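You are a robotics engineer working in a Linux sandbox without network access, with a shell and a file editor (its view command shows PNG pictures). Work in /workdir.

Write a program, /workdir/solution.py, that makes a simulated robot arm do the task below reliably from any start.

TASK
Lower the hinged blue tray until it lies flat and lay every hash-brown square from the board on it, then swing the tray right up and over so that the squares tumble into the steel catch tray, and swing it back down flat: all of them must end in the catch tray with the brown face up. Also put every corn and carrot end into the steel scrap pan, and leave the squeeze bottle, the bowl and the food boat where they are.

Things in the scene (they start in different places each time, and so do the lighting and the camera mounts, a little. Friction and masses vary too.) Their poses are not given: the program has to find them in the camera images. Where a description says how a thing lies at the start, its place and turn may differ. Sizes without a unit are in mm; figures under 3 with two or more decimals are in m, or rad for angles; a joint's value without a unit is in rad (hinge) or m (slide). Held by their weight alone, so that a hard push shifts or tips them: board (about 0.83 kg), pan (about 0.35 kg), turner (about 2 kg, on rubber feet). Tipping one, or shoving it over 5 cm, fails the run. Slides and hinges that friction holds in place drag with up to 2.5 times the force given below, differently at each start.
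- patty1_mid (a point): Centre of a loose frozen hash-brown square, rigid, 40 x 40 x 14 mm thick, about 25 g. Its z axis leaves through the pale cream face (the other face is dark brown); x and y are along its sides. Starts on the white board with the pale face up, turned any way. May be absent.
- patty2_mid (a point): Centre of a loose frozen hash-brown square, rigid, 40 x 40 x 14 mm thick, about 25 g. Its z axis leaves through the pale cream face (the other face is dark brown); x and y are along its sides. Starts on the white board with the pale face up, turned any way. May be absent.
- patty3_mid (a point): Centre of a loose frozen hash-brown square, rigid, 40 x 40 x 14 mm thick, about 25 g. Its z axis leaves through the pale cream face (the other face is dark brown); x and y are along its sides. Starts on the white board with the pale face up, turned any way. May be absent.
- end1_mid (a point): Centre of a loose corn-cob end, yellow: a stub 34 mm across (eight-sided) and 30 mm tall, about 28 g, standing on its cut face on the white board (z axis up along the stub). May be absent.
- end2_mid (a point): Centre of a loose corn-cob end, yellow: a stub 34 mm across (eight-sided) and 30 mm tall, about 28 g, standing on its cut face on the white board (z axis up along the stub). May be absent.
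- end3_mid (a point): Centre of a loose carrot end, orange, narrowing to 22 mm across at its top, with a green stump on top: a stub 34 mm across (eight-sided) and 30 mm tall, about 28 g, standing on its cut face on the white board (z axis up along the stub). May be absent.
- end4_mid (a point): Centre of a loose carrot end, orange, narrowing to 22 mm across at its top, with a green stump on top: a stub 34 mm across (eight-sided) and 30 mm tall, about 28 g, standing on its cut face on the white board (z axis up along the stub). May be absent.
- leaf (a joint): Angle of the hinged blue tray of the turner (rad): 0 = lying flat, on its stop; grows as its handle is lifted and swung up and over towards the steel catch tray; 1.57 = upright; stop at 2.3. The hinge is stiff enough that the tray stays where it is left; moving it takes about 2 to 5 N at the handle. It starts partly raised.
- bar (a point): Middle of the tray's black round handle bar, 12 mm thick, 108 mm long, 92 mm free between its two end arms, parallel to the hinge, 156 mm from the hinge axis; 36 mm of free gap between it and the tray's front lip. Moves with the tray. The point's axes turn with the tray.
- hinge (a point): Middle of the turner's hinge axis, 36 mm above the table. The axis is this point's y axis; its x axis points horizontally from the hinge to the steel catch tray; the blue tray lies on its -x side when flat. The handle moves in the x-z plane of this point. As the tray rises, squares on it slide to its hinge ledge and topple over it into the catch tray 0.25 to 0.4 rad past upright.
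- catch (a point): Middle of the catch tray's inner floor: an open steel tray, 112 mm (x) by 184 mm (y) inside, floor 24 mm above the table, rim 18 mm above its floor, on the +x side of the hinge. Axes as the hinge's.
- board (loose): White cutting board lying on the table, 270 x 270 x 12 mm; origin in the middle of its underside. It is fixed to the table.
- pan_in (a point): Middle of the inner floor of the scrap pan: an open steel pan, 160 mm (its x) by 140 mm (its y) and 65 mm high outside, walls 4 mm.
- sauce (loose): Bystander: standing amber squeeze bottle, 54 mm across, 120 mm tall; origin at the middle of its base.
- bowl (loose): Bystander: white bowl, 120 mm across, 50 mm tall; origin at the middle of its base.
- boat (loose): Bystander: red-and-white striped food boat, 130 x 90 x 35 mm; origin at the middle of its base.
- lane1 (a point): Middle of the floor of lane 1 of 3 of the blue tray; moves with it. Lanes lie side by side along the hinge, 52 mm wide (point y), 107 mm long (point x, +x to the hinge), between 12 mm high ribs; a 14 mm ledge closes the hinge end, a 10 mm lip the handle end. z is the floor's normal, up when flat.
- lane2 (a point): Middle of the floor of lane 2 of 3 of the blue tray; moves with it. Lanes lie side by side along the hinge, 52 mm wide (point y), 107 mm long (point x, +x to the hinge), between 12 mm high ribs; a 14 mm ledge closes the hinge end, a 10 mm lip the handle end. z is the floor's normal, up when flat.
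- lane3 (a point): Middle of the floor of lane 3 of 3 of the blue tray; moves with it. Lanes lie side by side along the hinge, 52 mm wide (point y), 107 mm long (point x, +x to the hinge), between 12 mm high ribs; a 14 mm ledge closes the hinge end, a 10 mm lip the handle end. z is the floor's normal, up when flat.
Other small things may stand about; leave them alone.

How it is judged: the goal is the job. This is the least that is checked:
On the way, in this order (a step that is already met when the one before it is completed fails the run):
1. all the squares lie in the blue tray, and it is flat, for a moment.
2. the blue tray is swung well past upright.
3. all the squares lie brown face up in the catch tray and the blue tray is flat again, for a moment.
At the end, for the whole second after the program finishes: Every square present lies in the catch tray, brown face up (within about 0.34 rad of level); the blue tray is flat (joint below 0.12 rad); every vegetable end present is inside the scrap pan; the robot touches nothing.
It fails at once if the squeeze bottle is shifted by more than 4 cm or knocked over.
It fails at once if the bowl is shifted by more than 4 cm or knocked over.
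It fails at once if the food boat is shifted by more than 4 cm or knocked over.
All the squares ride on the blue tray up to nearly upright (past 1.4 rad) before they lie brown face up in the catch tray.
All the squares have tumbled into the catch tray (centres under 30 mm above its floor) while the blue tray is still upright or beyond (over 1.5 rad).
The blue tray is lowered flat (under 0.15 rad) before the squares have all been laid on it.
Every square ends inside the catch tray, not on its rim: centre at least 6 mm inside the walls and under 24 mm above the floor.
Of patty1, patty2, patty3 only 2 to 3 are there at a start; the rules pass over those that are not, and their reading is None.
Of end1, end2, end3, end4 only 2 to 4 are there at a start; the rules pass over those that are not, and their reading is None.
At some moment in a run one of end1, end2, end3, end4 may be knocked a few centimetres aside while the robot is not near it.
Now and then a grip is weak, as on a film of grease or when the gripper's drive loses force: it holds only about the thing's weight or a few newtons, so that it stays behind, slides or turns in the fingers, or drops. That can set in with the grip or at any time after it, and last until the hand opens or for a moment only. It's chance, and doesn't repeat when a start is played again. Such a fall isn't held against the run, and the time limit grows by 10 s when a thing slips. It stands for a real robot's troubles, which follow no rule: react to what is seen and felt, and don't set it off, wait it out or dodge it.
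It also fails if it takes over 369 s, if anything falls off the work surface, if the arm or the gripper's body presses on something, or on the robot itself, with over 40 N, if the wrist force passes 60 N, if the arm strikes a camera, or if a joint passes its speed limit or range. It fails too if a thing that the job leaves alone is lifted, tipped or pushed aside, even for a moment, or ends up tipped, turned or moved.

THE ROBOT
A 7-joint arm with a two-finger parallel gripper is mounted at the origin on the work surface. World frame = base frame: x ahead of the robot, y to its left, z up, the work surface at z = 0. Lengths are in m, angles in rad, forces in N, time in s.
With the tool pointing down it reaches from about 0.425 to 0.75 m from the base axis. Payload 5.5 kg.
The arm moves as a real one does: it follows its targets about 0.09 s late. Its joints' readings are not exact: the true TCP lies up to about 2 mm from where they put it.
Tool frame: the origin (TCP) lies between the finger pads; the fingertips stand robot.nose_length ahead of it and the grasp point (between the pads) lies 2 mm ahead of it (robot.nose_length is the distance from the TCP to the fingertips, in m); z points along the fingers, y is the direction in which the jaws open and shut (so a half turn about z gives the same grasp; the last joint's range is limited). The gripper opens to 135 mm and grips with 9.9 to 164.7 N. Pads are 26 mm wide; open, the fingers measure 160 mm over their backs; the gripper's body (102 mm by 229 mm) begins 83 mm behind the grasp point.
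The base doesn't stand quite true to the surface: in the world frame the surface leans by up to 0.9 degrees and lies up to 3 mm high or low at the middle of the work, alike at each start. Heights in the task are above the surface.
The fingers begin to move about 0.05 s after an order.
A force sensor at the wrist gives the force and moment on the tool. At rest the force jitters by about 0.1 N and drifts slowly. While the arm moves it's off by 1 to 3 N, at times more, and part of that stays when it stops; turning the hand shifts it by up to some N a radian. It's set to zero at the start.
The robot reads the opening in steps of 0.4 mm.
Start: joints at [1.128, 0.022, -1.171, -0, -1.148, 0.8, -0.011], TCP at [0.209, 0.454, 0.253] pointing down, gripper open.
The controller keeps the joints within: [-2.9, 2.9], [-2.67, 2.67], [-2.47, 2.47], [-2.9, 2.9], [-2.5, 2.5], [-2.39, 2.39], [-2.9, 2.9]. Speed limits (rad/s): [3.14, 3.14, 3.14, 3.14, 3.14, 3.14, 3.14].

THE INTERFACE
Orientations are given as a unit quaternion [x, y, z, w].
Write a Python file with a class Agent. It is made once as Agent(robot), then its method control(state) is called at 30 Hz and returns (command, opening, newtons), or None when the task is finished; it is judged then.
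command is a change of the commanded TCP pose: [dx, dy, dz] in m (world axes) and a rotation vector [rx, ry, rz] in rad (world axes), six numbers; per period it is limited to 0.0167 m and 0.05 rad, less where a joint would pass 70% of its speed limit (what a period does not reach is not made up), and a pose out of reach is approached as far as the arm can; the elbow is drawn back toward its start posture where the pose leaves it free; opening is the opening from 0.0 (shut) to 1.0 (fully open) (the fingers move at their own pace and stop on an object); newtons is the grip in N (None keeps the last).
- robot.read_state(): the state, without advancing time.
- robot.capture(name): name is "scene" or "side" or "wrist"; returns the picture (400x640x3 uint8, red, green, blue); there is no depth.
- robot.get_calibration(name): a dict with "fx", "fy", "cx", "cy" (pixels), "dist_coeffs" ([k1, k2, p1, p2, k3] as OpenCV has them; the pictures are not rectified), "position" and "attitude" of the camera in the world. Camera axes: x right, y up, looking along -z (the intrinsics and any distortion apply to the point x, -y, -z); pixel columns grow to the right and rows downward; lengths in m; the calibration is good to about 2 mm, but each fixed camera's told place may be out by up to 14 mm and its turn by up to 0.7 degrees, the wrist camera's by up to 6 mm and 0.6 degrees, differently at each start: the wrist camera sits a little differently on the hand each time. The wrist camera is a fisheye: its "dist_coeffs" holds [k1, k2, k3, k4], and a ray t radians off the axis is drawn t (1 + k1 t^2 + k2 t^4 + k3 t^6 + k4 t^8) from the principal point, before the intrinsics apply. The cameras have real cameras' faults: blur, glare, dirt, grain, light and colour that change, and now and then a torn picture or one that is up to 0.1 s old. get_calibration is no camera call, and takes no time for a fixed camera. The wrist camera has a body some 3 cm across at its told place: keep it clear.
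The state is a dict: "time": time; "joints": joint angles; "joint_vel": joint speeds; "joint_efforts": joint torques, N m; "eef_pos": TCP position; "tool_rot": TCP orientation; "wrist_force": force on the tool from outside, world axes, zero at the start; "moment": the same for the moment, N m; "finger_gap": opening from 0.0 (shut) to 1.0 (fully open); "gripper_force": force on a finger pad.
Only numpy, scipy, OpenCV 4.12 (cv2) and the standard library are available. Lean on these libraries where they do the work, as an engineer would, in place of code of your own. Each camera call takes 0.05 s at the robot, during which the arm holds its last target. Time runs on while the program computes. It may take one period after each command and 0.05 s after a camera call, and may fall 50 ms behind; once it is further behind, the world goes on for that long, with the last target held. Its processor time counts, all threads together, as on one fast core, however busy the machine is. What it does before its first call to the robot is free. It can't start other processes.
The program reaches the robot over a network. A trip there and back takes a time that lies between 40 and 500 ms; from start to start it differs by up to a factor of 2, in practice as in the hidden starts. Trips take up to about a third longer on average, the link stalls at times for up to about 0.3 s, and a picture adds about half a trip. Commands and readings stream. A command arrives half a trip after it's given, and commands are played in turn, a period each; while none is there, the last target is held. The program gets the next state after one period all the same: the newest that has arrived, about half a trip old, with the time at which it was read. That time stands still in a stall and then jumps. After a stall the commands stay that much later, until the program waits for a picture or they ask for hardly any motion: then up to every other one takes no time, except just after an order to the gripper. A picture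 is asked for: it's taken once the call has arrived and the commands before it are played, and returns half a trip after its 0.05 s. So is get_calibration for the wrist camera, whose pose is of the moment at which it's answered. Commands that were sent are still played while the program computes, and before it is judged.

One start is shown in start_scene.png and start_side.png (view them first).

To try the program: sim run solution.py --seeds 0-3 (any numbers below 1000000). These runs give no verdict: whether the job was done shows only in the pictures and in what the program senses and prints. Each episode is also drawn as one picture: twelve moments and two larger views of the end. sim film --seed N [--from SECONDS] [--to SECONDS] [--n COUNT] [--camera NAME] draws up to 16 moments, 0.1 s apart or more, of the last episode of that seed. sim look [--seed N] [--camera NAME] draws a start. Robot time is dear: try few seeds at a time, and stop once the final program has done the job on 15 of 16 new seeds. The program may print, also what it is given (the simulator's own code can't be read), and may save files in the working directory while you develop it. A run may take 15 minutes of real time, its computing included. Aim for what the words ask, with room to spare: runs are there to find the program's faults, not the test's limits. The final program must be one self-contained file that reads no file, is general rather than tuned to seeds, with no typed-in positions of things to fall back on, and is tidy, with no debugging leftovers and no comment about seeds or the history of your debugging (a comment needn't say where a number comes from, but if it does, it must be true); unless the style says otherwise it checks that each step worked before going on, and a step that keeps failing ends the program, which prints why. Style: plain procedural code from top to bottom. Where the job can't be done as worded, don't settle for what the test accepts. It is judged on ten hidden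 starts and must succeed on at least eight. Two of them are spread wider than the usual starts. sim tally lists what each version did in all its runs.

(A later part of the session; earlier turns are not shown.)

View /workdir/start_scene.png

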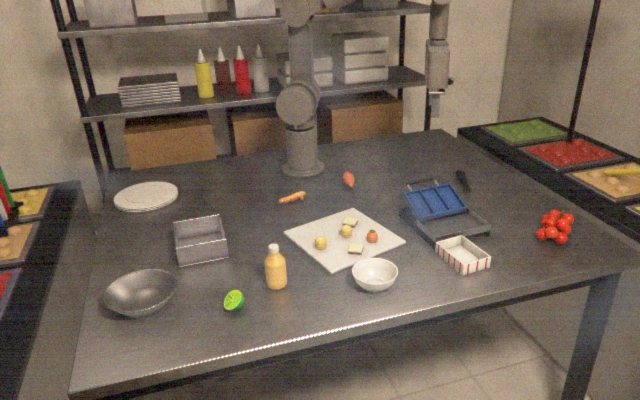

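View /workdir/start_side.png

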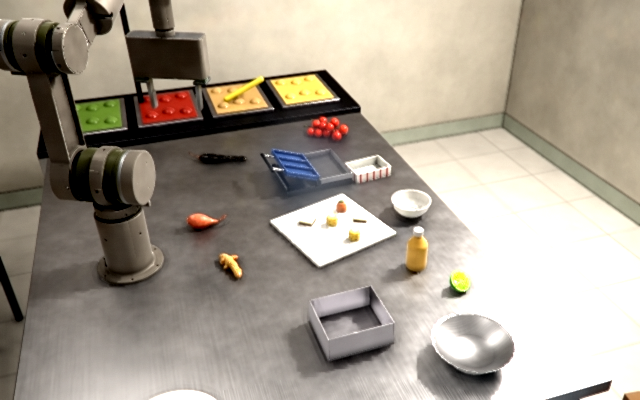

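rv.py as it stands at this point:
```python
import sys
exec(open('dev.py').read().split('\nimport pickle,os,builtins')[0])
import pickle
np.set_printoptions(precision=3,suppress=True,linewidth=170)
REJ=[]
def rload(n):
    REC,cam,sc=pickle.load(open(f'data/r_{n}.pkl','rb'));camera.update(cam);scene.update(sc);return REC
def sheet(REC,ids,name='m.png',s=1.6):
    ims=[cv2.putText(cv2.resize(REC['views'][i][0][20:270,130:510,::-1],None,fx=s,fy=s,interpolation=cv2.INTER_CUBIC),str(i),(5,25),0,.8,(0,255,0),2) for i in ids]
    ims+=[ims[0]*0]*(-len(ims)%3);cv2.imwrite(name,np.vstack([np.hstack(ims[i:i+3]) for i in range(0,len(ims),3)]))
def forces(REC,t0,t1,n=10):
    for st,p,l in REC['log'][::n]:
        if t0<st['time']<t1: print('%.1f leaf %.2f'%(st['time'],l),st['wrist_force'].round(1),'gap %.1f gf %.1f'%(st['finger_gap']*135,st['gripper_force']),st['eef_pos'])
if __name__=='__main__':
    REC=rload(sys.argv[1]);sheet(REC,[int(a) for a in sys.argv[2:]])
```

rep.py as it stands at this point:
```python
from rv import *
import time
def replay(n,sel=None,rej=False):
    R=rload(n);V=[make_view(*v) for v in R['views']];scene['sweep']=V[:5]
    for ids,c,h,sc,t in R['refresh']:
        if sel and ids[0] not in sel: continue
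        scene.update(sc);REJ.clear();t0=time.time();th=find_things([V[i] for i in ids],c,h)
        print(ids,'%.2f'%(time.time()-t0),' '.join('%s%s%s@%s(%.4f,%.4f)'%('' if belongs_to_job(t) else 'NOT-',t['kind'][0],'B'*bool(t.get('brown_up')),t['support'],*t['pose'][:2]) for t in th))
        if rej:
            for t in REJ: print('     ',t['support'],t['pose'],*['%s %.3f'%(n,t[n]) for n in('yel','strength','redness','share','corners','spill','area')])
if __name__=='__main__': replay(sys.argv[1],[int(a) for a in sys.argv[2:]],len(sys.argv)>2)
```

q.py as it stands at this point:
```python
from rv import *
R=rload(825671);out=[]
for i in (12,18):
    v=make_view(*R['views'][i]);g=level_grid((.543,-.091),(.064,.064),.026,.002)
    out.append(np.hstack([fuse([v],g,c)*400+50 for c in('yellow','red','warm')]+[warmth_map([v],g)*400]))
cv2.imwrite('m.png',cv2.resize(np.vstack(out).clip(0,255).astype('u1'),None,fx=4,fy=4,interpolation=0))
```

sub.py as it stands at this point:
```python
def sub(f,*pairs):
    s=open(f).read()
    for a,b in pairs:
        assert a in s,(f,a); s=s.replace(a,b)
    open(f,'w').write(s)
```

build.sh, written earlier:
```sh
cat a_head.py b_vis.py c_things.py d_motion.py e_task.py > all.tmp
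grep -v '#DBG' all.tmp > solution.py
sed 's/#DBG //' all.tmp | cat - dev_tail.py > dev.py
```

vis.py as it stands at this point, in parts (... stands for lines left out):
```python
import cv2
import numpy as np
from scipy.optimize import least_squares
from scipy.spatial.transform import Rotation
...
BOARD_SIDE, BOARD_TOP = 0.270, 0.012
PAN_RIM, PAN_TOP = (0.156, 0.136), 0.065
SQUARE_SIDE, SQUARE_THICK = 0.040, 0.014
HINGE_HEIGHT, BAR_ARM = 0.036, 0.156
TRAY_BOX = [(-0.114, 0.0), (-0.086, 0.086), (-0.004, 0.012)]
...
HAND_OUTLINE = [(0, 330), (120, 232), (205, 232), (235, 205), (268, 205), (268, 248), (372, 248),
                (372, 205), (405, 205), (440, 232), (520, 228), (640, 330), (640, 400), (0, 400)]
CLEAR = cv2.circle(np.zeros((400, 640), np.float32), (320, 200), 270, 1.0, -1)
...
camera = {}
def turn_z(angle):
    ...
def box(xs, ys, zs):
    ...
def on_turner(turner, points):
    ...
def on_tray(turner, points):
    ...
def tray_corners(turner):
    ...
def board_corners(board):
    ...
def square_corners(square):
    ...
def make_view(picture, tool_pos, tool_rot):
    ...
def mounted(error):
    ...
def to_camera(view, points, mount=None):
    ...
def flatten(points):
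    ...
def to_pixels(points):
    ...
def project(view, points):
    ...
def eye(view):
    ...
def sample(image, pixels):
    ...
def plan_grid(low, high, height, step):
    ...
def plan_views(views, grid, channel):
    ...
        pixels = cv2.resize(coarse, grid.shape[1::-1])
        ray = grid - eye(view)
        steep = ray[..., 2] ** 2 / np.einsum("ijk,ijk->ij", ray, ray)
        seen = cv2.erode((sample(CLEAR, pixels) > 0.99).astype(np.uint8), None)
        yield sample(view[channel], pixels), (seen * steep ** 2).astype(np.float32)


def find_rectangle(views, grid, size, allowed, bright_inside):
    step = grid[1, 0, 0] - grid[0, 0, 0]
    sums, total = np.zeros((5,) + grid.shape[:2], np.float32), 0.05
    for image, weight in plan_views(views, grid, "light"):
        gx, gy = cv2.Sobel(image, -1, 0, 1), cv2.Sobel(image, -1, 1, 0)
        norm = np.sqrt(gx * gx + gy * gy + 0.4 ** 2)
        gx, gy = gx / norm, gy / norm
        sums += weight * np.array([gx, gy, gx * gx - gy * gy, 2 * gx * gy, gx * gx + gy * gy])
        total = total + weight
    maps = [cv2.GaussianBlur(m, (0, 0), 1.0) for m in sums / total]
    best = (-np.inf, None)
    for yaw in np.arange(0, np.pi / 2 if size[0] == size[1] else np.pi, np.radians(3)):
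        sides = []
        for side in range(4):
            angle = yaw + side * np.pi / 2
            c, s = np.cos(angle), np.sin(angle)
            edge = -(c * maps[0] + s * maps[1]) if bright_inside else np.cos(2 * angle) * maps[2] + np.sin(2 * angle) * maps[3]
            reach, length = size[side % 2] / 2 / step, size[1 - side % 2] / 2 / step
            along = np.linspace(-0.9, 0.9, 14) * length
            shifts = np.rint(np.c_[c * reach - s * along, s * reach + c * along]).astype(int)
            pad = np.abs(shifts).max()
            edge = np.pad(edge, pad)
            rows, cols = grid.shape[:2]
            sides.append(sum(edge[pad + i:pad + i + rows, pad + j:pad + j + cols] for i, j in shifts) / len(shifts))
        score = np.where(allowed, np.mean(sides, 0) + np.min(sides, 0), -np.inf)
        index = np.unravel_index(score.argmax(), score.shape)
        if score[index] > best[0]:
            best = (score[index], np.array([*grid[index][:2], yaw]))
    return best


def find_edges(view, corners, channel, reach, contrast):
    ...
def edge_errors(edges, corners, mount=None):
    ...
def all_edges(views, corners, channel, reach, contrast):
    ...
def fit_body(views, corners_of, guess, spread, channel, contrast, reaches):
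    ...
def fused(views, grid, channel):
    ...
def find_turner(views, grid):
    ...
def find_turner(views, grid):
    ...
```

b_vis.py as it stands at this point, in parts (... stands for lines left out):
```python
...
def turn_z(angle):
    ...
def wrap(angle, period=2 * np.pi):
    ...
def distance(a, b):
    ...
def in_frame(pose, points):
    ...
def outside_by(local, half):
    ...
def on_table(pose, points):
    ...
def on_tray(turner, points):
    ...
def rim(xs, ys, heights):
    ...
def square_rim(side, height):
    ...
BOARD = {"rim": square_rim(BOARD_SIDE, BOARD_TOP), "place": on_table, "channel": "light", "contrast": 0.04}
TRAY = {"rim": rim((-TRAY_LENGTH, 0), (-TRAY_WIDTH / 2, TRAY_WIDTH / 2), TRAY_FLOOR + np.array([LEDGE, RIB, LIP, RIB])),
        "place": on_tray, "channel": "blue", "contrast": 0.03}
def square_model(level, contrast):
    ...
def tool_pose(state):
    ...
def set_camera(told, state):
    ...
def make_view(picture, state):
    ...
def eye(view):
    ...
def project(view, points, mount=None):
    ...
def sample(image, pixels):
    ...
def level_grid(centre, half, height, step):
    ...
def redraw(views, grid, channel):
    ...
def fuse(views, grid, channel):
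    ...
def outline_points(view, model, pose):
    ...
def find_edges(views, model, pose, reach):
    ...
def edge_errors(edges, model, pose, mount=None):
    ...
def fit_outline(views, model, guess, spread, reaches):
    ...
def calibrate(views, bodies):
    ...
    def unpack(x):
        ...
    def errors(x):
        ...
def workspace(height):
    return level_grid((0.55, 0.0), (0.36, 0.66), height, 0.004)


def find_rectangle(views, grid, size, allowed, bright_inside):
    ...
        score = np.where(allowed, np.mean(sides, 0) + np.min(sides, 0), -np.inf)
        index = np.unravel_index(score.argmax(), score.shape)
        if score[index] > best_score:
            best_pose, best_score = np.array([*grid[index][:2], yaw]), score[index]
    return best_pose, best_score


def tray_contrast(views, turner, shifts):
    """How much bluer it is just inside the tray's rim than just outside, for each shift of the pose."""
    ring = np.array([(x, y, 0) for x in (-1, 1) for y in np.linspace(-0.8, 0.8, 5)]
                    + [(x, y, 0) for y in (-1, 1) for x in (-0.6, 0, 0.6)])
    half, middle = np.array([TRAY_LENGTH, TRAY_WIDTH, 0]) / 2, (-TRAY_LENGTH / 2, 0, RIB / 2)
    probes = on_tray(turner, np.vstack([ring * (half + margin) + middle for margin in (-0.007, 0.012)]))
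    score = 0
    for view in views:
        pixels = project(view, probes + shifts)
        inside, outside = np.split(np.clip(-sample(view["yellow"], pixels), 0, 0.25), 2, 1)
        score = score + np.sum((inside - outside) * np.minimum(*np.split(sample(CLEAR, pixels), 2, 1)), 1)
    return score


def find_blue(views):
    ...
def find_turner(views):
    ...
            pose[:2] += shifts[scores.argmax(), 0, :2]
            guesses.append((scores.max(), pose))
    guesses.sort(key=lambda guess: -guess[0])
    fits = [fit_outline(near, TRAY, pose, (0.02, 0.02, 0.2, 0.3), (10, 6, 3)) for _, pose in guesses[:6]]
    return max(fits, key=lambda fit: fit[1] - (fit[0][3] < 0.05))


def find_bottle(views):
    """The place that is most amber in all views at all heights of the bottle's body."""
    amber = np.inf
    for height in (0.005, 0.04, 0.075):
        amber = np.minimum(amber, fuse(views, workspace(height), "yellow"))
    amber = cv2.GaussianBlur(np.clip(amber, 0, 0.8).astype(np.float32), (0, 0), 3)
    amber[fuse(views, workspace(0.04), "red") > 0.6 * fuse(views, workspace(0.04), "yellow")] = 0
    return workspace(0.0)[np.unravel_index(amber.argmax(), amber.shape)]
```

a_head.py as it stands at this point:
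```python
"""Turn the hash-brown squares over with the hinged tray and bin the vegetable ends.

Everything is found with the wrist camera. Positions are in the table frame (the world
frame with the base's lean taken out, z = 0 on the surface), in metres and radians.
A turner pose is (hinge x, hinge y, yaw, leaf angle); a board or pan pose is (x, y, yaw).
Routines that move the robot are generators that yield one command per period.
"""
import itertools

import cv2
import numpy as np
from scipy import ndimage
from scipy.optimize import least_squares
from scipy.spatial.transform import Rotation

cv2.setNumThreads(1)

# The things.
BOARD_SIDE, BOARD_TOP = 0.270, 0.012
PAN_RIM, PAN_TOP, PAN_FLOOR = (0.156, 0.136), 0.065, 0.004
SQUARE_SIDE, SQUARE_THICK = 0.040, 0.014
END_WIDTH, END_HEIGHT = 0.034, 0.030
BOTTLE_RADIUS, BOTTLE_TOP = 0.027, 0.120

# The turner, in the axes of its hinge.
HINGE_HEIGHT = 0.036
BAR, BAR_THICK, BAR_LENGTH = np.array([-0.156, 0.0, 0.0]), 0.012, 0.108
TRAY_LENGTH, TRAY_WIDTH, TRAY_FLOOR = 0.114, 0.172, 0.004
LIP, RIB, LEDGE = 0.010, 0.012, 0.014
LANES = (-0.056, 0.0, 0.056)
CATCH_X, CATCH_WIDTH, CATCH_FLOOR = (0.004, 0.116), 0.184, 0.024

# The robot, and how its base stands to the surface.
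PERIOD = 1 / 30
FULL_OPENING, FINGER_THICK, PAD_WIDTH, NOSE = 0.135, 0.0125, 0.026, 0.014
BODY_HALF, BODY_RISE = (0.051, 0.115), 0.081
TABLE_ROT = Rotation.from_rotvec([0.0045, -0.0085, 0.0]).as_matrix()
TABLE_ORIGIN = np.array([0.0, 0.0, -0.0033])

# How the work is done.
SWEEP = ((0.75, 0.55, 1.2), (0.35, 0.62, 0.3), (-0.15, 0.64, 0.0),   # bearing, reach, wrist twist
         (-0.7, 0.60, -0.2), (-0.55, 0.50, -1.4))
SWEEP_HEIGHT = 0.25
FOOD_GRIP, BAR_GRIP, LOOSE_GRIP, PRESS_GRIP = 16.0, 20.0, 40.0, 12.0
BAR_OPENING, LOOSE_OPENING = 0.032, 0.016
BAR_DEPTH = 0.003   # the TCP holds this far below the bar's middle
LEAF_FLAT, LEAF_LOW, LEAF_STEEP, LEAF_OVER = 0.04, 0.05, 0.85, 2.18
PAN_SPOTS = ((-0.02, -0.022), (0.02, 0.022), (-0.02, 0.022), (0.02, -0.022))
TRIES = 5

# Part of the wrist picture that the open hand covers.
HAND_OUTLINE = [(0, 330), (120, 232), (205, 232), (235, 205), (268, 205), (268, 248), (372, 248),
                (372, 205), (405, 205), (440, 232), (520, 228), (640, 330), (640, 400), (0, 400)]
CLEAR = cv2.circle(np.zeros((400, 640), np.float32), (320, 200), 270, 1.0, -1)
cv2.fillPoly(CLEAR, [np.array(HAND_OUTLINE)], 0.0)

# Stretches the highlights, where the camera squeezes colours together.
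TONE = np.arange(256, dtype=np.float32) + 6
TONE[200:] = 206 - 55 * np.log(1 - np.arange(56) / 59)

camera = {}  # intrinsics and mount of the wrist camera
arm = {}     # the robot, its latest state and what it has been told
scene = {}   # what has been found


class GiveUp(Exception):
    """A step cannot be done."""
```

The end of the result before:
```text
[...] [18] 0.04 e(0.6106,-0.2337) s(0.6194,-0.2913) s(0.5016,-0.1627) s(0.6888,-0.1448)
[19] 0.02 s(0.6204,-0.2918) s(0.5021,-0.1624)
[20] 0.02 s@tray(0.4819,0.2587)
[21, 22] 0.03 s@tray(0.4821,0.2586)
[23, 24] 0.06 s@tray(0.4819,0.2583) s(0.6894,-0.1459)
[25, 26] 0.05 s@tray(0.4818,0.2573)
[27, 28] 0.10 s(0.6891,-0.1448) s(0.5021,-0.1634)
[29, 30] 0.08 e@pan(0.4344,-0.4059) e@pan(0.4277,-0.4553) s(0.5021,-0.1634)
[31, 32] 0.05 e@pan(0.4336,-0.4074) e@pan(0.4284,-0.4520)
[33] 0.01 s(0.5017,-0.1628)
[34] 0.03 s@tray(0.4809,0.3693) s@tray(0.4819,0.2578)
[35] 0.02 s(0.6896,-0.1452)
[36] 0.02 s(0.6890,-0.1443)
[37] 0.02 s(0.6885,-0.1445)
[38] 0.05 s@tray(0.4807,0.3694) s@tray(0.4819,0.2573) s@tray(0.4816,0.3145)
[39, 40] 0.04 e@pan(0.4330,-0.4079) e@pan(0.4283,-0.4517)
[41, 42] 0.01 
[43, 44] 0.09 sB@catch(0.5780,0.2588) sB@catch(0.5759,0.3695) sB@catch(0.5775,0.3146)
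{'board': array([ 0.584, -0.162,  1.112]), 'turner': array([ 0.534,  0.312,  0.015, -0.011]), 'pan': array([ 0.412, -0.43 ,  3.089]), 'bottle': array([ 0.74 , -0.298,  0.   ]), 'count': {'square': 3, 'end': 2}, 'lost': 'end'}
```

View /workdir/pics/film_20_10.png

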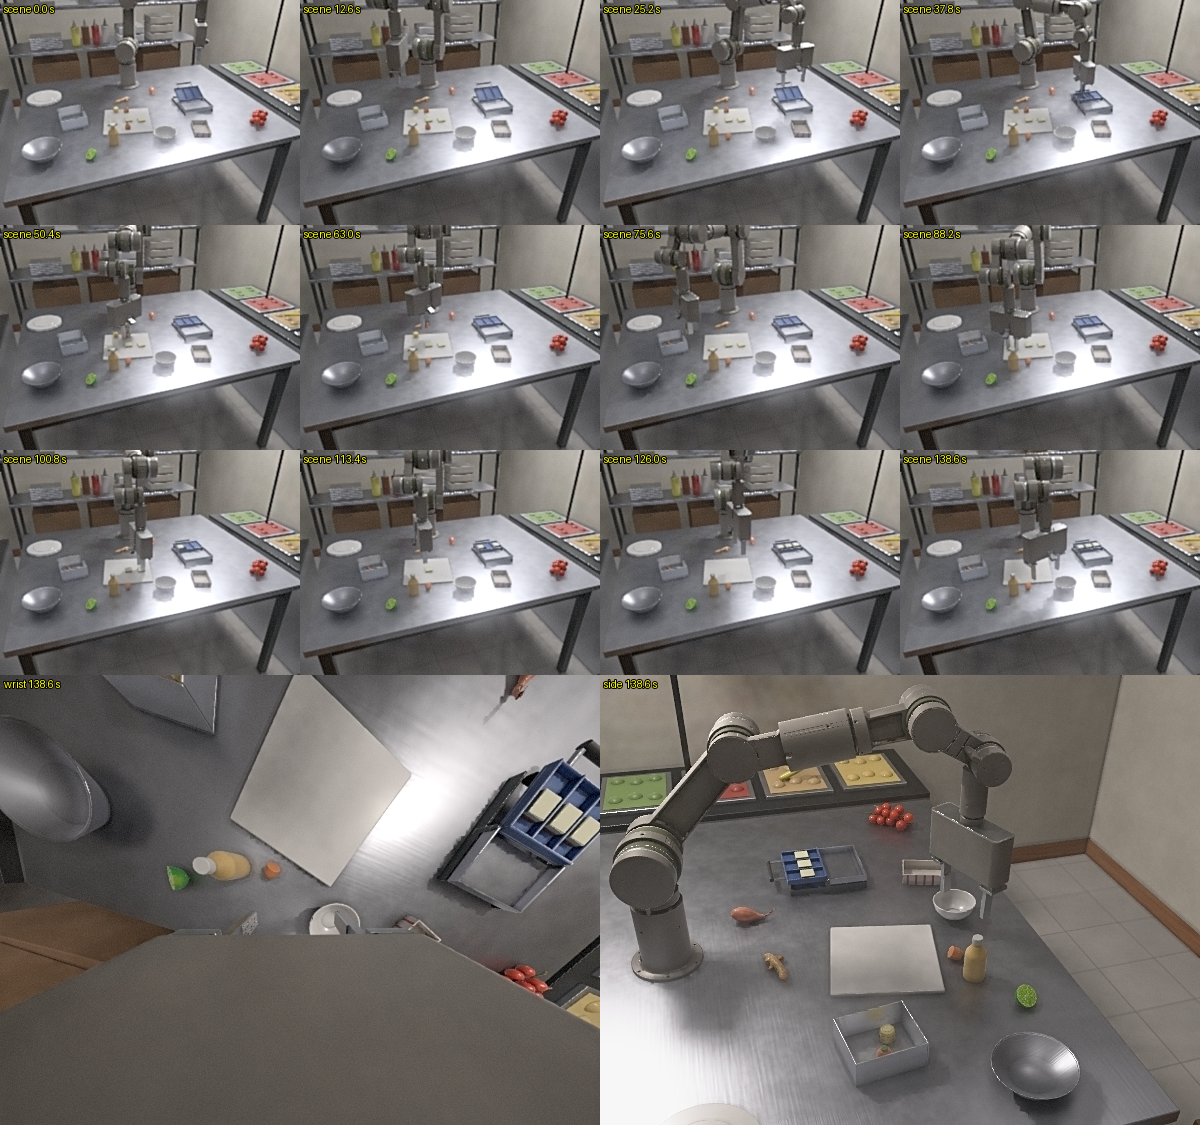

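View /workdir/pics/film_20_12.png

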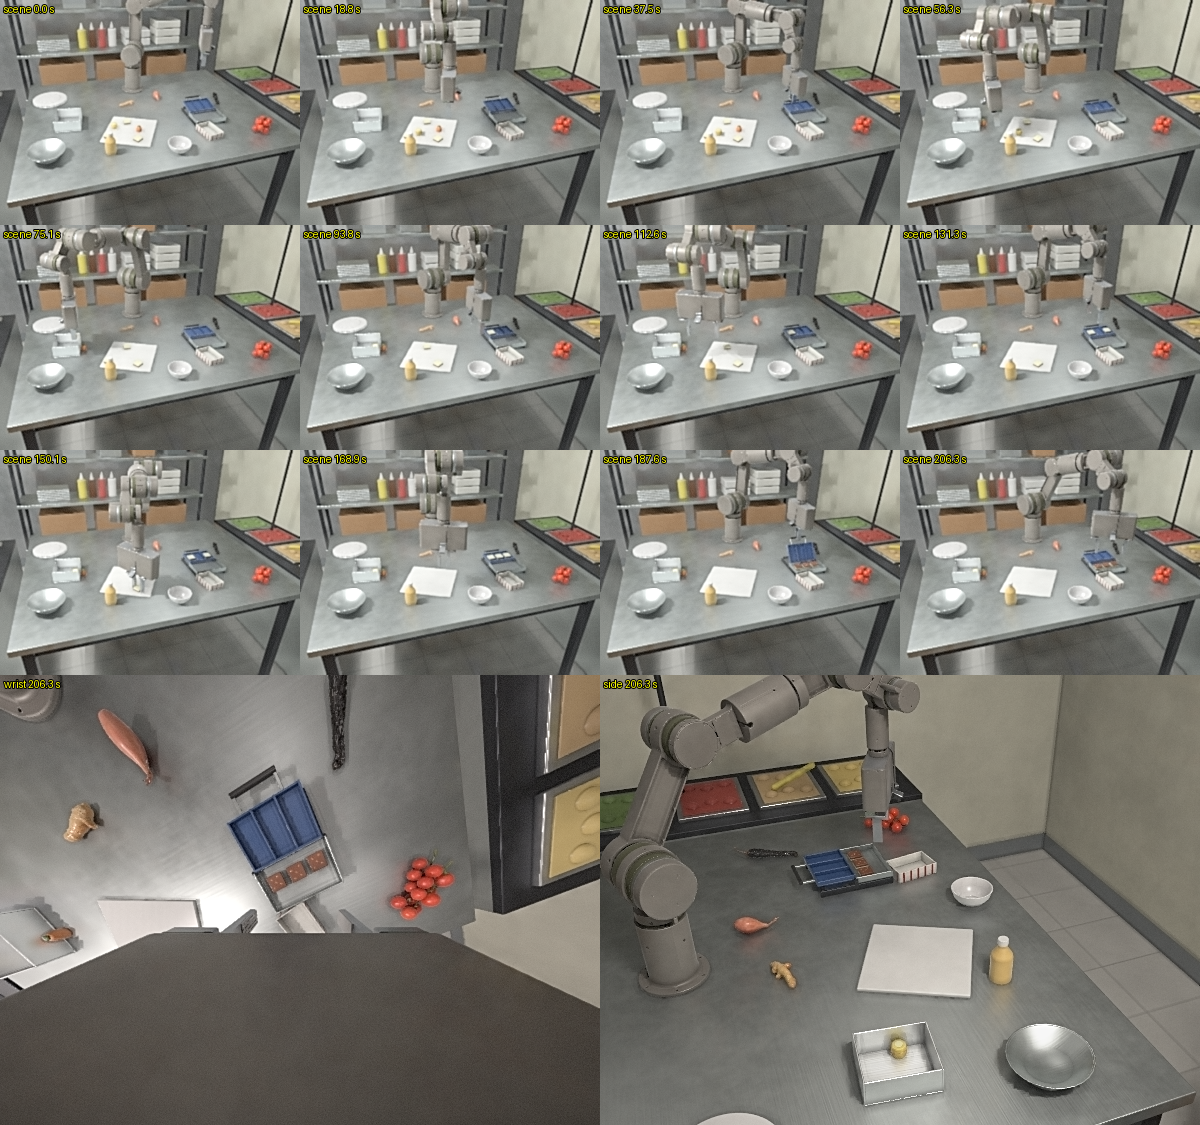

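```bash
cd /workdir; python3 rv.py 812897 17 24 25 ; cp m.png m2.png; python3 rv.py 813889 14 16 17 29 30 39; python3 rep.py 813889 14 16 29 31; python3 -c "
import cv2,numpy as np
cv2.imwrite('m.png',np.vstack([cv2.imread('m2.png'),cv2.imread('m.png')]))"
```

View /workdir/m.png

```text
[14, 15] 0.26 e@pan(0.4348,-0.4065) e@board(0.6119,-0.2318) s@board(0.5017,-0.1629) s@board(0.6197,-0.2913) s@board(0.6889,-0.1447)
      table [ 0.742 -0.305  0.127] yel 0.594 strength 0.543 redness 0.179 share 0.333 corners 1.000 spill 0.314 area 0.049
      pan [ 0.441 -0.406 -0.597] yel 0.696 strength 0.735 redness 0.340 share 0.536 corners 0.231 spill 0.000 area 0.030
      board [ 0.611 -0.236  0.487] yel 0.609 strength 0.616 redness 0.119 share 0.571 corners 0.208 spill 0.000 area 0.035
      board [ 0.502 -0.163 -0.079] yel 0.195 strength 0.173 redness 0.034 share 1.000 corners 1.000 spill 0.006 area 0.045
      board [ 0.62  -0.291 -0.585] yel 0.186 strength 0.162 redness 0.037 share 1.000 corners 1.000 spill 0.000 area 0.043
      board [ 0.689 -0.145  0.573] yel 0.191 strength 0.164 redness 0.035 share 1.000 corners 1.000 spill 0.013 area 0.046
      table [ 0.742 -0.294  0.421] yel 0.595 strength 0.445 redness 0.178 share 0.262 corners 0.885 spill 0.362 area 0.051
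      board [ 0.609 -0.234  0.131] yel 0.609 strength 0.265 redness 0.117 share 0.464 corners 0.286 spill 0.000 area 0.038
      board [ 0.502 -0.163 -0.078] yel 0.195 strength 0.171 redness 0.034 share 1.000 corners 1.000 spill 0.000 area 0.045
      table [ 0.733 -0.299  0.435] yel 0.583 strength 0.127 redness 0.177 share 0.238 corners 0.870 spill 0.377 area 0.049
      board [ 0.689 -0.145  0.571] yel 0.191 strength 0.148 redness 0.035 share 1.000 corners 1.000 spill 0.032 area 0.046
      table [ 0.738 -0.299  0.339] yel 0.583 strength 0.365 redness 0.177 share 0.190 corners 0.920 spill 0.326 area 0.049
      pan [ 0.434 -0.435 -0.007] yel 0.084 strength 0.126 redness 0.070 share 0.000 corners 0.042 spill 0.000 area 0.025
      pan [ 0.441 -0.406 -0.66 ] yel 0.683 strength 0.194 redness 0.329 share 0.400 corners 0.208 spill 0.000 area 0.035
      board [ 0.62  -0.291 -0.585] yel 0.186 strength 0.153 redness 0.037 share 1.000 corners 1.000 spill 0.000 area 0.043
[16, 17] 0.16 e@pan(0.4346,-0.4059) e@board(0.6123,-0.2332) s@board(0.5022,-0.1625) s@board(0.6893,-0.1434) s@board(0.6201,-0.2915) e@pan(0.4327,-0.4445)
      pan [ 0.436 -0.402 -1.264] yel 0.704 strength 0.765 redness 0.351 share 0.464 corners 0.160 spill 0.068 area 0.030
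      board [ 0.608 -0.233 -0.669] yel 0.624 strength 0.641 redness 0.117 share 0.571 corners 0.261 spill 0.000 area 0.035
      board [ 0.502 -0.163 -0.085] yel 0.192 strength 0.172 redness 0.034 share 1.000 corners 1.000 spill 0.000 area 0.043
      board [ 0.689 -0.143  0.565] yel 0.187 strength 0.154 redness 0.036 share 1.000 corners 1.000 spill 0.029 area 0.046
      board [ 0.62  -0.291 -0.579] yel 0.187 strength 0.165 redness 0.035 share 1.000 corners 1.000 spill 0.000 area 0.043
      pan [ 0.441 -0.44  -0.187] yel 0.455 strength 0.530 redness 0.255 share 0.857 corners 0.200 spill 0.000 area 0.030
      board [ 0.608 -0.234 -0.477] yel 0.613 strength 0.251 redness 0.115 share 0.464 corners 0.280 spill 0.000 area 0.038
      board [ 0.689 -0.143  0.572] yel 0.187 strength 0.163 redness 0.036 share 1.000 corners 1.000 spill 0.042 area 0.047
      board [ 0.502 -0.163 -0.085] yel 0.192 strength 0.170 redness 0.034 share 1.000 corners 1.000 spill 0.000 area 0.043
[29, 30] 0.10 e@pan(0.4344,-0.4059) e@pan(0.4277,-0.4553) s@board(0.5021,-0.1634)
      pan [ 0.433 -0.399 -0.762] yel 0.718 strength 0.765 redness 0.367 share 0.321 corners 0.148 spill 0.067 area 0.031
      pan [ 0.428 -0.453  0.209] yel 0.310 strength 0.363 redness 0.122 share 0.536 corners 0.400 spill 0.000 area 0.037
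      board [ 0.502 -0.163 -0.082] yel 0.195 strength 0.173 redness 0.034 share 1.000 corners 1.000 spill 0.000 area 0.043
      pan [ 0.429 -0.453  0.034] yel 0.308 strength 0.300 redness 0.119 share 0.536 corners 0.360 spill 0.000 area 0.037
      board [ 0.502 -0.163 -0.082] yel 0.195 strength 0.170 redness 0.034 share 1.000 corners 1.000 spill 0.000 area 0.043
[31, 32] 0.06 e@pan(0.4336,-0.4074) e@pan(0.4284,-0.4520)
      pan [ 0.431 -0.414 -1.336] yel 0.664 strength 0.706 redness 0.270 share 0.310 corners 0.111 spill 0.000 area 0.028
      pan [ 0.428 -0.451  0.713] yel 0.570 strength 0.566 redness 0.110 share 0.314 corners 0.000 spill 0.000 area 0.032
      pan [ 0.439 -0.414  0.015] yel 0.664 strength 0.377 redness 0.276 share 0.286 corners 0.320 spill 0.000 area 0.031
```

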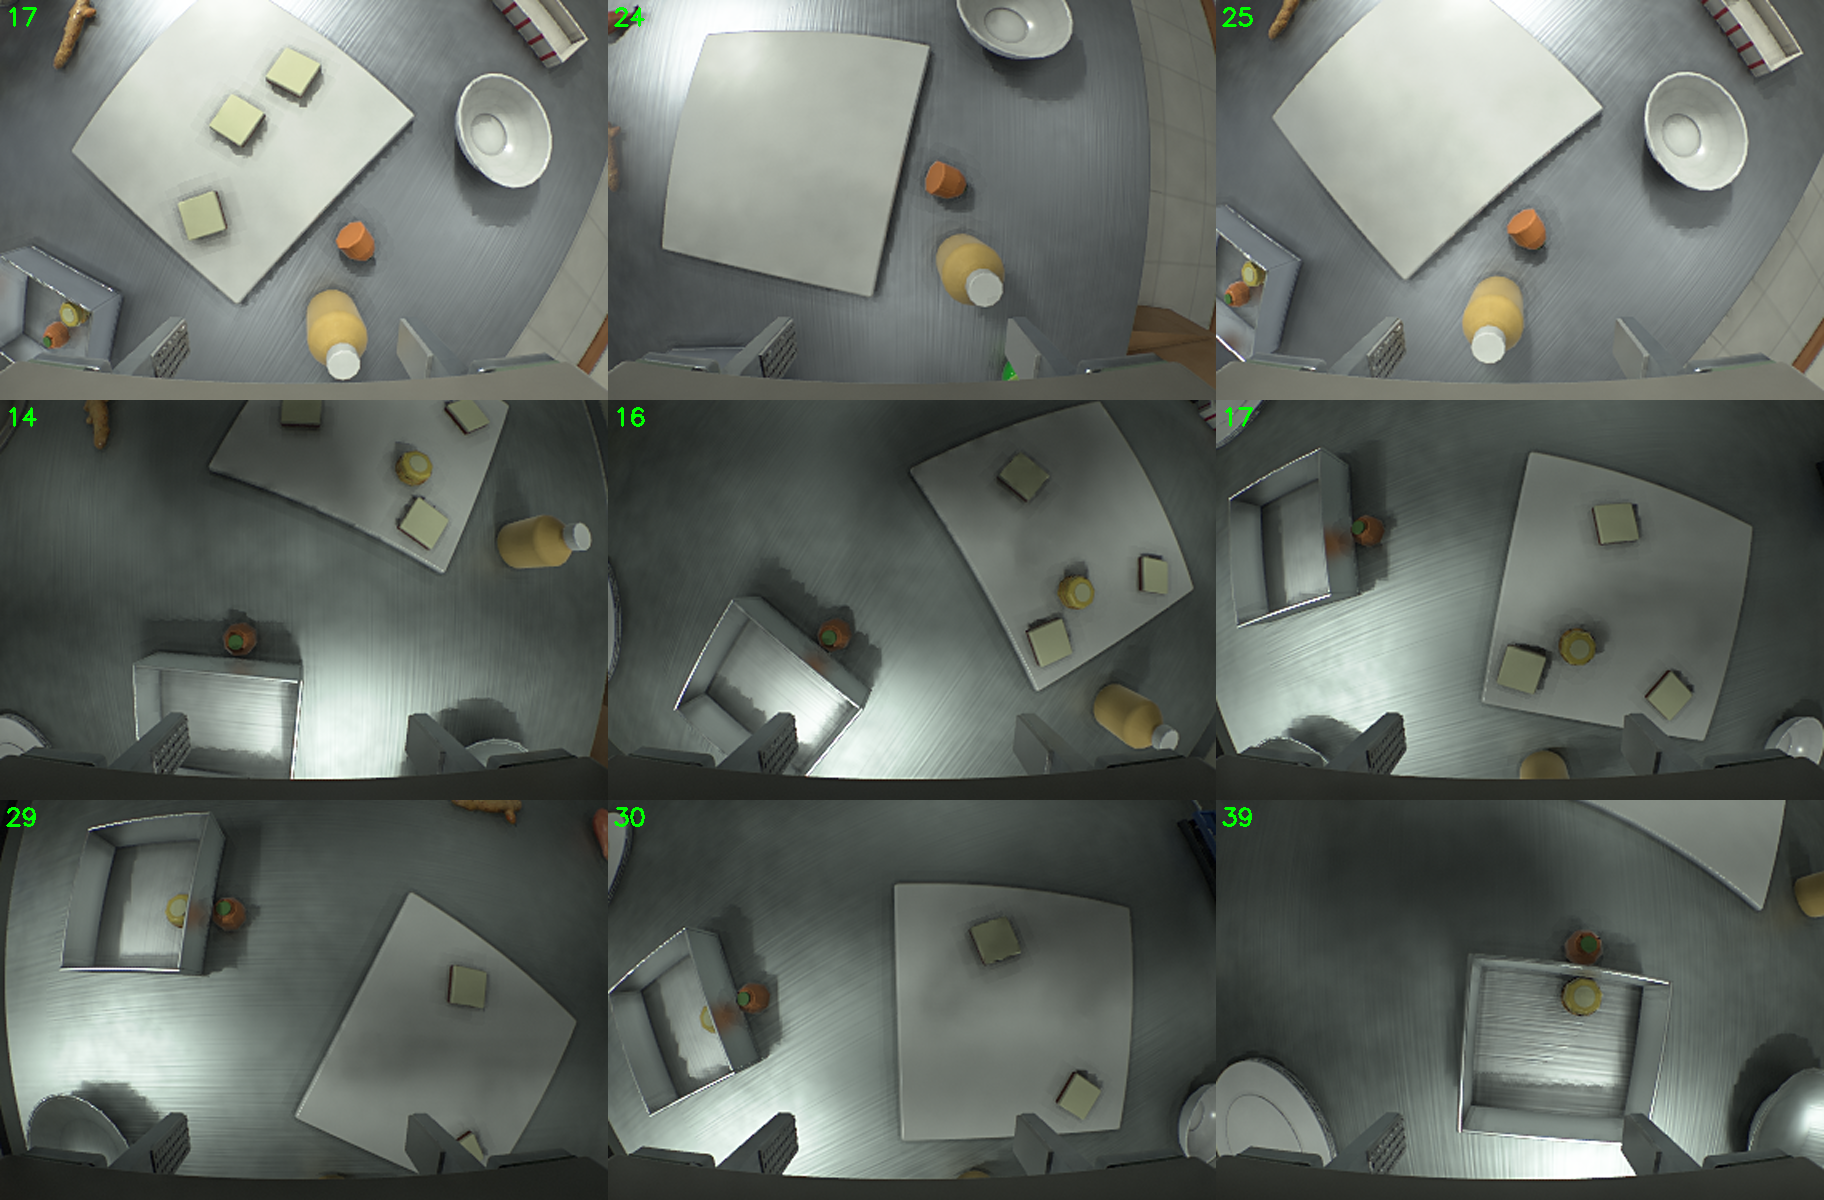

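```bash
cd /workdir; python3 rv.py 813889 2 3 4 5 6 7; cat > q.py <<'E'
from rv import *
R=rload(813889);V=[make_view(*v) for v in R['views']]
g=level_grid((.42,-.46),(.2,.2),.065,.002);o=[]
for (im,w) in redraw([V[i] for i in (2,3,4,31,32)],g,'light'): o.append(np.where(w>0,(im-3)*100,0))
cv2.imwrite('m2.png',cv2.resize(np.hstack(o).clip(0,255).astype('u1'),None,fx=1.8,fy=1.8))
G=workspace(.065)
for ids in ((0,1,2,3,4),(2,3,4,31,32),(31,32)):
  print(find_rectangle([V[i] for i in ids],G,PAN_RIM,G[...,1]<-.35,False),find_rectangle([V[i] for i in ids],G,PAN_RIM,G[...,1]<-.47,False))
E
python3 q.py
```

View /workdir/m.png

View /workdir/m2.png

```text
(array([ 0.408, -0.43 ,  3.089]), np.float32(0.67337006)) (array([ 0.408, -0.49 ,  3.037]), np.float32(0.5776479))
(array([ 0.408, -0.498,  3.037]), np.float32(0.88187635)) (array([ 0.408, -0.498,  3.037]), np.float32(0.88187635))
(array([ 0.404, -0.498,  3.037]), np.float32(0.9718883)) (array([ 0.404, -0.498,  3.037]), np.float32(0.9718883))
```

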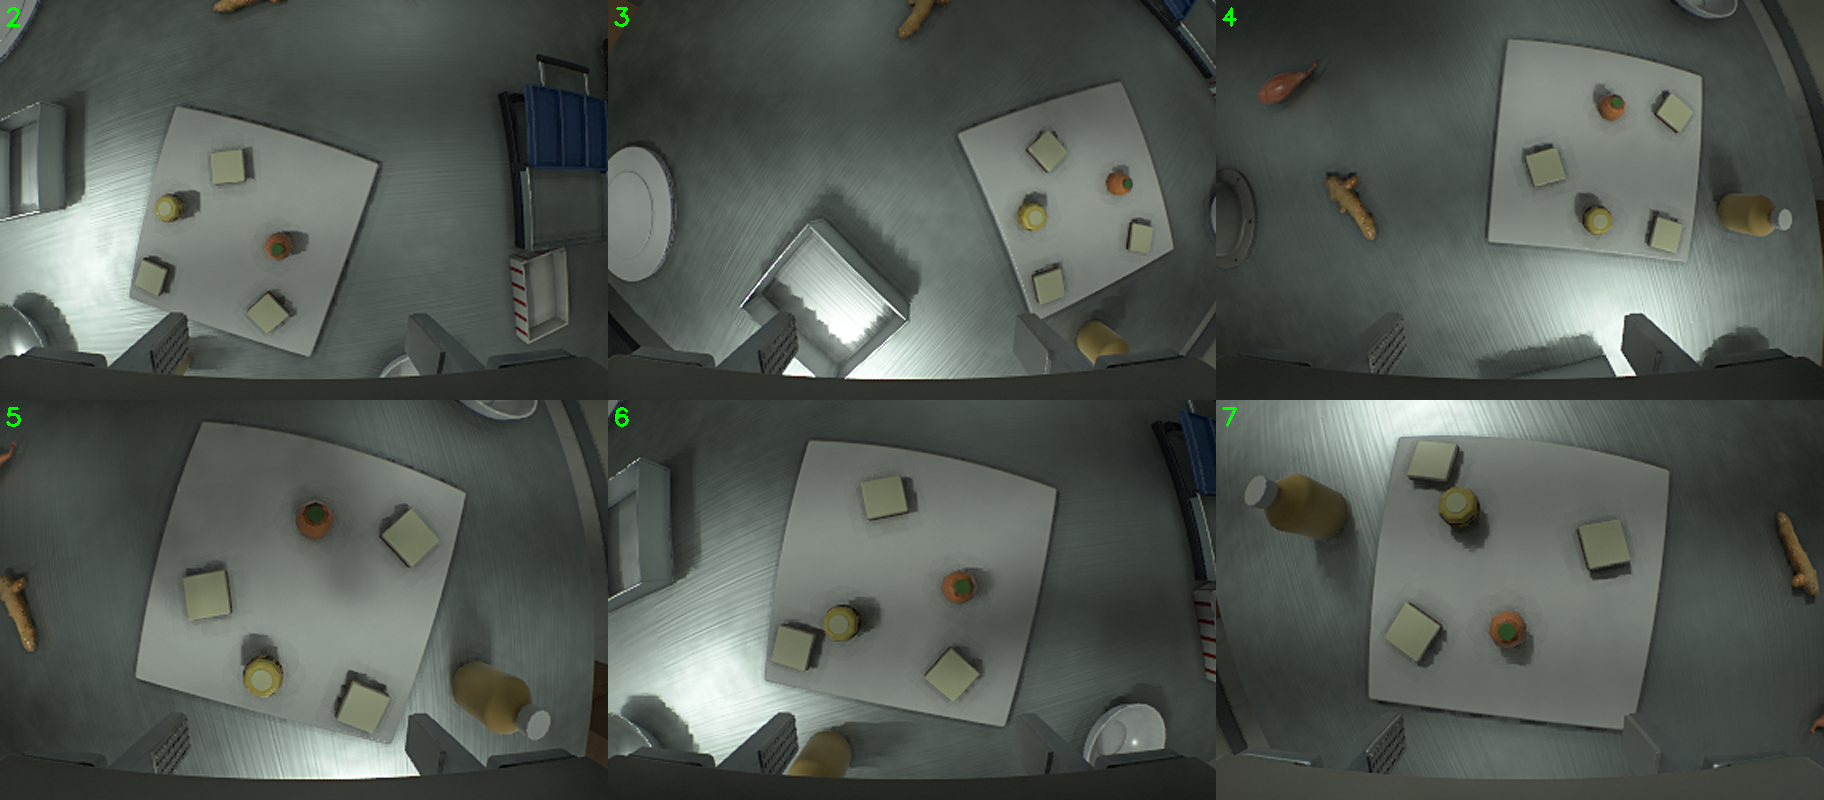

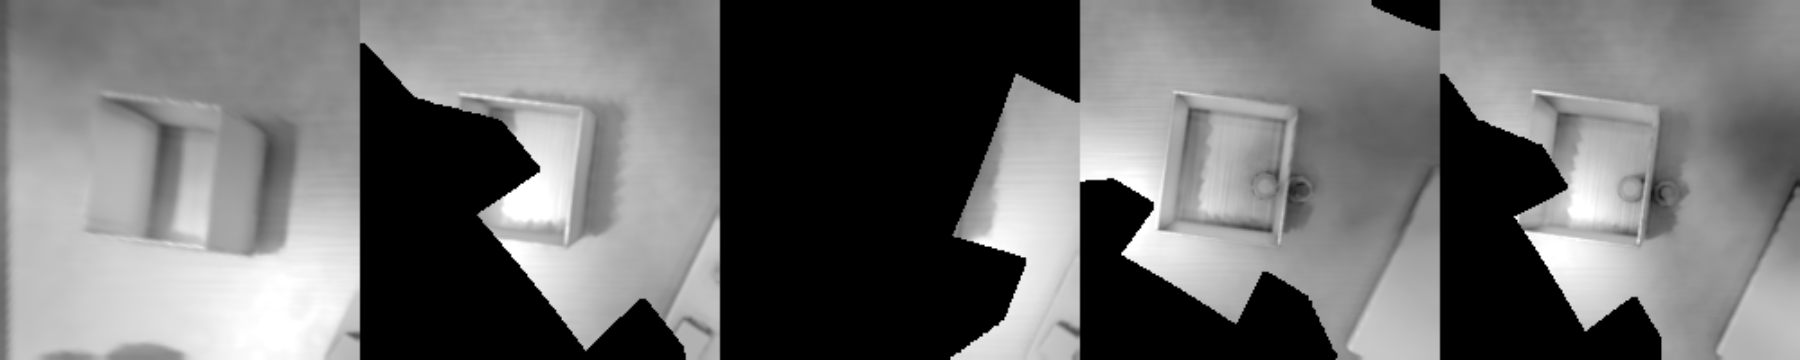

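```bash
cd /workdir; python3 - <<'E'
from sub import sub
s=open('b_vis.py').read()
i=s.index('def find_rectangle');j=s.index('def tray_contrast')
s=s[:i]+'''def find_polygon(views, grid, sides, yaws, allowed, bright_inside=False):
    """Pose and score of the level polygon whose sides all lie best on brightness edges.

    A side is (direction of its outward normal, distance from the middle, length).
    """
    step = grid[1, 0, 0] - grid[0, 0, 0]
    rows, cols = grid.shape[:2]
    sums, total = np.zeros((4, rows, cols), np.float32), 0.05
    for image, weight in redraw(views, grid, "light"):
        gx, gy = cv2.Sobel(image, -1, 0, 1), cv2.Sobel(image, -1, 1, 0)
        norm = np.sqrt(gx * gx + gy * gy + 0.4 ** 2)
        gx, gy = gx / norm, gy / norm
        sums += weight * np.array([gx, gy, gx * gx - gy * gy, 2 * gx * gy])
        total = total + weight
    maps = [cv2.GaussianBlur(m, (0, 0), 1.0) for m in sums / total]
    best_pose, best_score = None, -np.inf
    for yaw in yaws:
        fits = []
        for angle, out, length in sides:
            c, s = float(np.cos(yaw + angle)), float(np.sin(yaw + angle))
            edge = (c * c - s * s) * maps[2] + 2 * c * s * maps[3]
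            if bright_inside:
                edge -= c * maps[0] + s * maps[1]
            along = np.linspace(-0.45, 0.45, 56 // len(sides)) * length
            shifts = np.rint(np.c_[c * out - s * along, s * out + c * along] / step).astype(int)
            pad = np.abs(shifts).max()
            edge = np.pad(edge, pad)
            fits.append(sum(edge[i:i + rows, j:j + cols] for i, j in shifts + pad) / len(shifts))
        score = np.where(allowed, np.mean(fits, 0) + np.min(fits, 0), -np.inf)
        index = np.unravel_index(score.argmax(), score.shape)
        if score[index] > best_score:
            best_pose, best_score = np.array([*grid[index][:2], yaw]), score[index]
    return best_pose, best_score


def find_rectangle(views, grid, size, allowed, bright_inside=False):
    sides = [(k * np.pi / 2, size[k % 2] / 2, size[1 - k % 2]) for k in range(4)]
    yaws = np.arange(0, np.pi / 2 if size[0] == size[1] else np.pi, np.radians(3))
    return find_polygon(views, grid, sides, yaws, allowed, bright_inside)


def find_circle(views, grid, radius, allowed):
    sides = [(k * np.pi / 7, radius, radius * np.pi / 7) for k in range(14)]
    return find_polygon(views, grid, sides, [0.0], allowed)


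'''+s[j:]
i=s.index('def find_bottle')
s=s[:i]+'''def find_bottle(views):
    """The middle of the patch that is amber at all heights of the bottle's body."""
    amber = np.min([fuse(views, workspace(height), "yellow") for height in (0.005, 0.04, 0.075)], 0)
    amber[fuse(views, workspace(0.04), "red") > 0.6 * fuse(views, workspace(0.04), "yellow")] = 0
    amber = cv2.GaussianBlur(np.clip(amber, 0, 0.8).astype(np.float32), (0, 0), 3)
    rough = workspace(0.0)[np.unravel_index(amber.argmax(), amber.shape)]

    hull = np.inf
    for height in (0.003, 0.04, 0.088):
        grid = level_grid(rough, (0.06, 0.06), height, 0.002)
        for image, weight in redraw(views, grid, "yellow"):
            hull = np.minimum(hull, np.where(weight > 0.1, image, np.inf))
    inside = np.isfinite(hull) & (hull > 0.5 * amber.max())
    return grid[inside].mean(0) if inside.sum() > 100 else rough


'''
s=s.replace("level_grid((0.55, 0.0), (0.36, 0.66)","level_grid((0.56, 0.0), (0.40, 0.72)")
open('b_vis.py','w').write(s)
sub('a_head.py',("BOTTLE_RADIUS, BOTTLE_TOP = 0.027, 0.120","BOTTLE_RADIUS, CAP_RADIUS, BOTTLE_TOP = 0.027, 0.018, 0.120\nBOWL_RADIUS, BOWL_TOP = 0.060, 0.050\nBOAT_RIM, BOAT_TOP = (0.130, 0.090), 0.035"))
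E
sh build.sh; cat > q.py <<'E'
from rv import *
import glob
out=[]
for f in sorted(glob.glob('data/r_*.pkl')):
    R=rload(f[7:-4]);V=[make_view(*v) for v in R['views'][:10]]
    sc=R['refresh'][0][3];b=find_bottle(V)
    def free(g,r): return (distance(g,sc['turner'])>r+.1)&(outside_by(in_frame(sc['board'],g),.135)>r*.7)&(distance(g,sc['pan'])>r+.07)
    g=workspace(.05);bowl,s1=find_circle(V,g,.058,free(g,.06))
    g=workspace(.035);boat,s2=find_rectangle(V,g,(.127,.087),free(g,.045)&(distance(g,bowl)>.1))
    print(f,b,sc['bottle'],bowl,s1,boat,s2)
    def im(c,z,pts):
        v=min(V,key=lambda v:distance(eye(v),c)+9*(not views_of([v],c,z)));i=[k for k in range(10) if V[k] is v][0];g=level_grid(c,(.1,.1),z,.001)
        o=cv2.remap(R['views'][i][0],project(v,g).astype('f4'),None,1)[:,:,::-1].copy()
        for p in pts: cv2.circle(o,tuple(((p[:2]-c[:2])*1000+100)[::-1].astype(int).tolist()),1,(0,0,255),-1)
        return o
    A=np.arange(0,6.3,.3);C=np.c_[np.cos(A),np.sin(A)]
    out.append(np.vstack([im(b,.12,b[:2]+C*.016),im(bowl,.05,bowl[:2]+C*.06),im(boat,.035,rectangle_points(boat,(-.065,.065),(-.045,.045))[::3])]))
cv2.imwrite('m.png',np.hstack(out))
E
python3 q.py
```

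View /workdir/m.png

```text
data/r_802791.pkl [ 0.734 -0.294  0.088] [ 0.736 -0.298  0.   ] [0.782 0.002 0.   ] 1.0892162 [0.758 0.186 2.932] 0.7810979
data/r_809378.pkl [ 0.774 -0.306  0.088] [ 0.78 -0.31  0.  ] [ 0.79  -0.014  0.   ] 1.0060629 [0.802 0.23  0.157] 0.7780793
data/r_812897.pkl [ 0.706 -0.257  0.088] [ 0.708 -0.258  0.   ] [0.762 0.002 0.   ] 1.1481347 [0.75  0.218 2.827] 0.8464899
data/r_813889.pkl [ 0.738 -0.294  0.088] [ 0.74  -0.298  0.   ] [0.826 0.038 0.   ] 0.93617296 [0.722 0.266 0.157] 1.0337467
data/r_816325.pkl [ 0.754 -0.308  0.088] [ 0.76 -0.31  0.  ] [ 0.766 -0.042  0.   ] 1.1532958 [0.742 0.21  2.513] 0.8577724
data/r_819737.pkl [ 0.74  -0.304  0.088] [ 0.744 -0.306  0.   ] [0.802 0.01  0.   ] 1.0580909 [0.754 0.25  0.   ] 0.9184307
data/r_823848.pkl [ 0.741 -0.251  0.088] [ 0.748 -0.254  0.   ] [ 0.822 -0.014  0.   ] 0.9467608 [0.734 0.25  3.037] 0.95151377
data/r_825671.pkl [ 0.705 -0.298  0.088] [ 0.708 -0.298  0.   ] [ 0.85 -0.01  0.  ] 0.8105098 [0.794 0.17  2.985] 0.9514385
data/r_828079.pkl [ 0.742 -0.256  0.088] [ 0.752 -0.258  0.   ] [0.826 0.006 0.   ] 0.92710197 [0.698 0.274 2.618] 1.1178355
data/r_830717.pkl [ 0.734 -0.268  0.088] [ 0.74  -0.266  0.   ] [ 0.786 -0.03   0.   ] 0.99406636 [0.738 0.278 0.209] 1.0677686
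```

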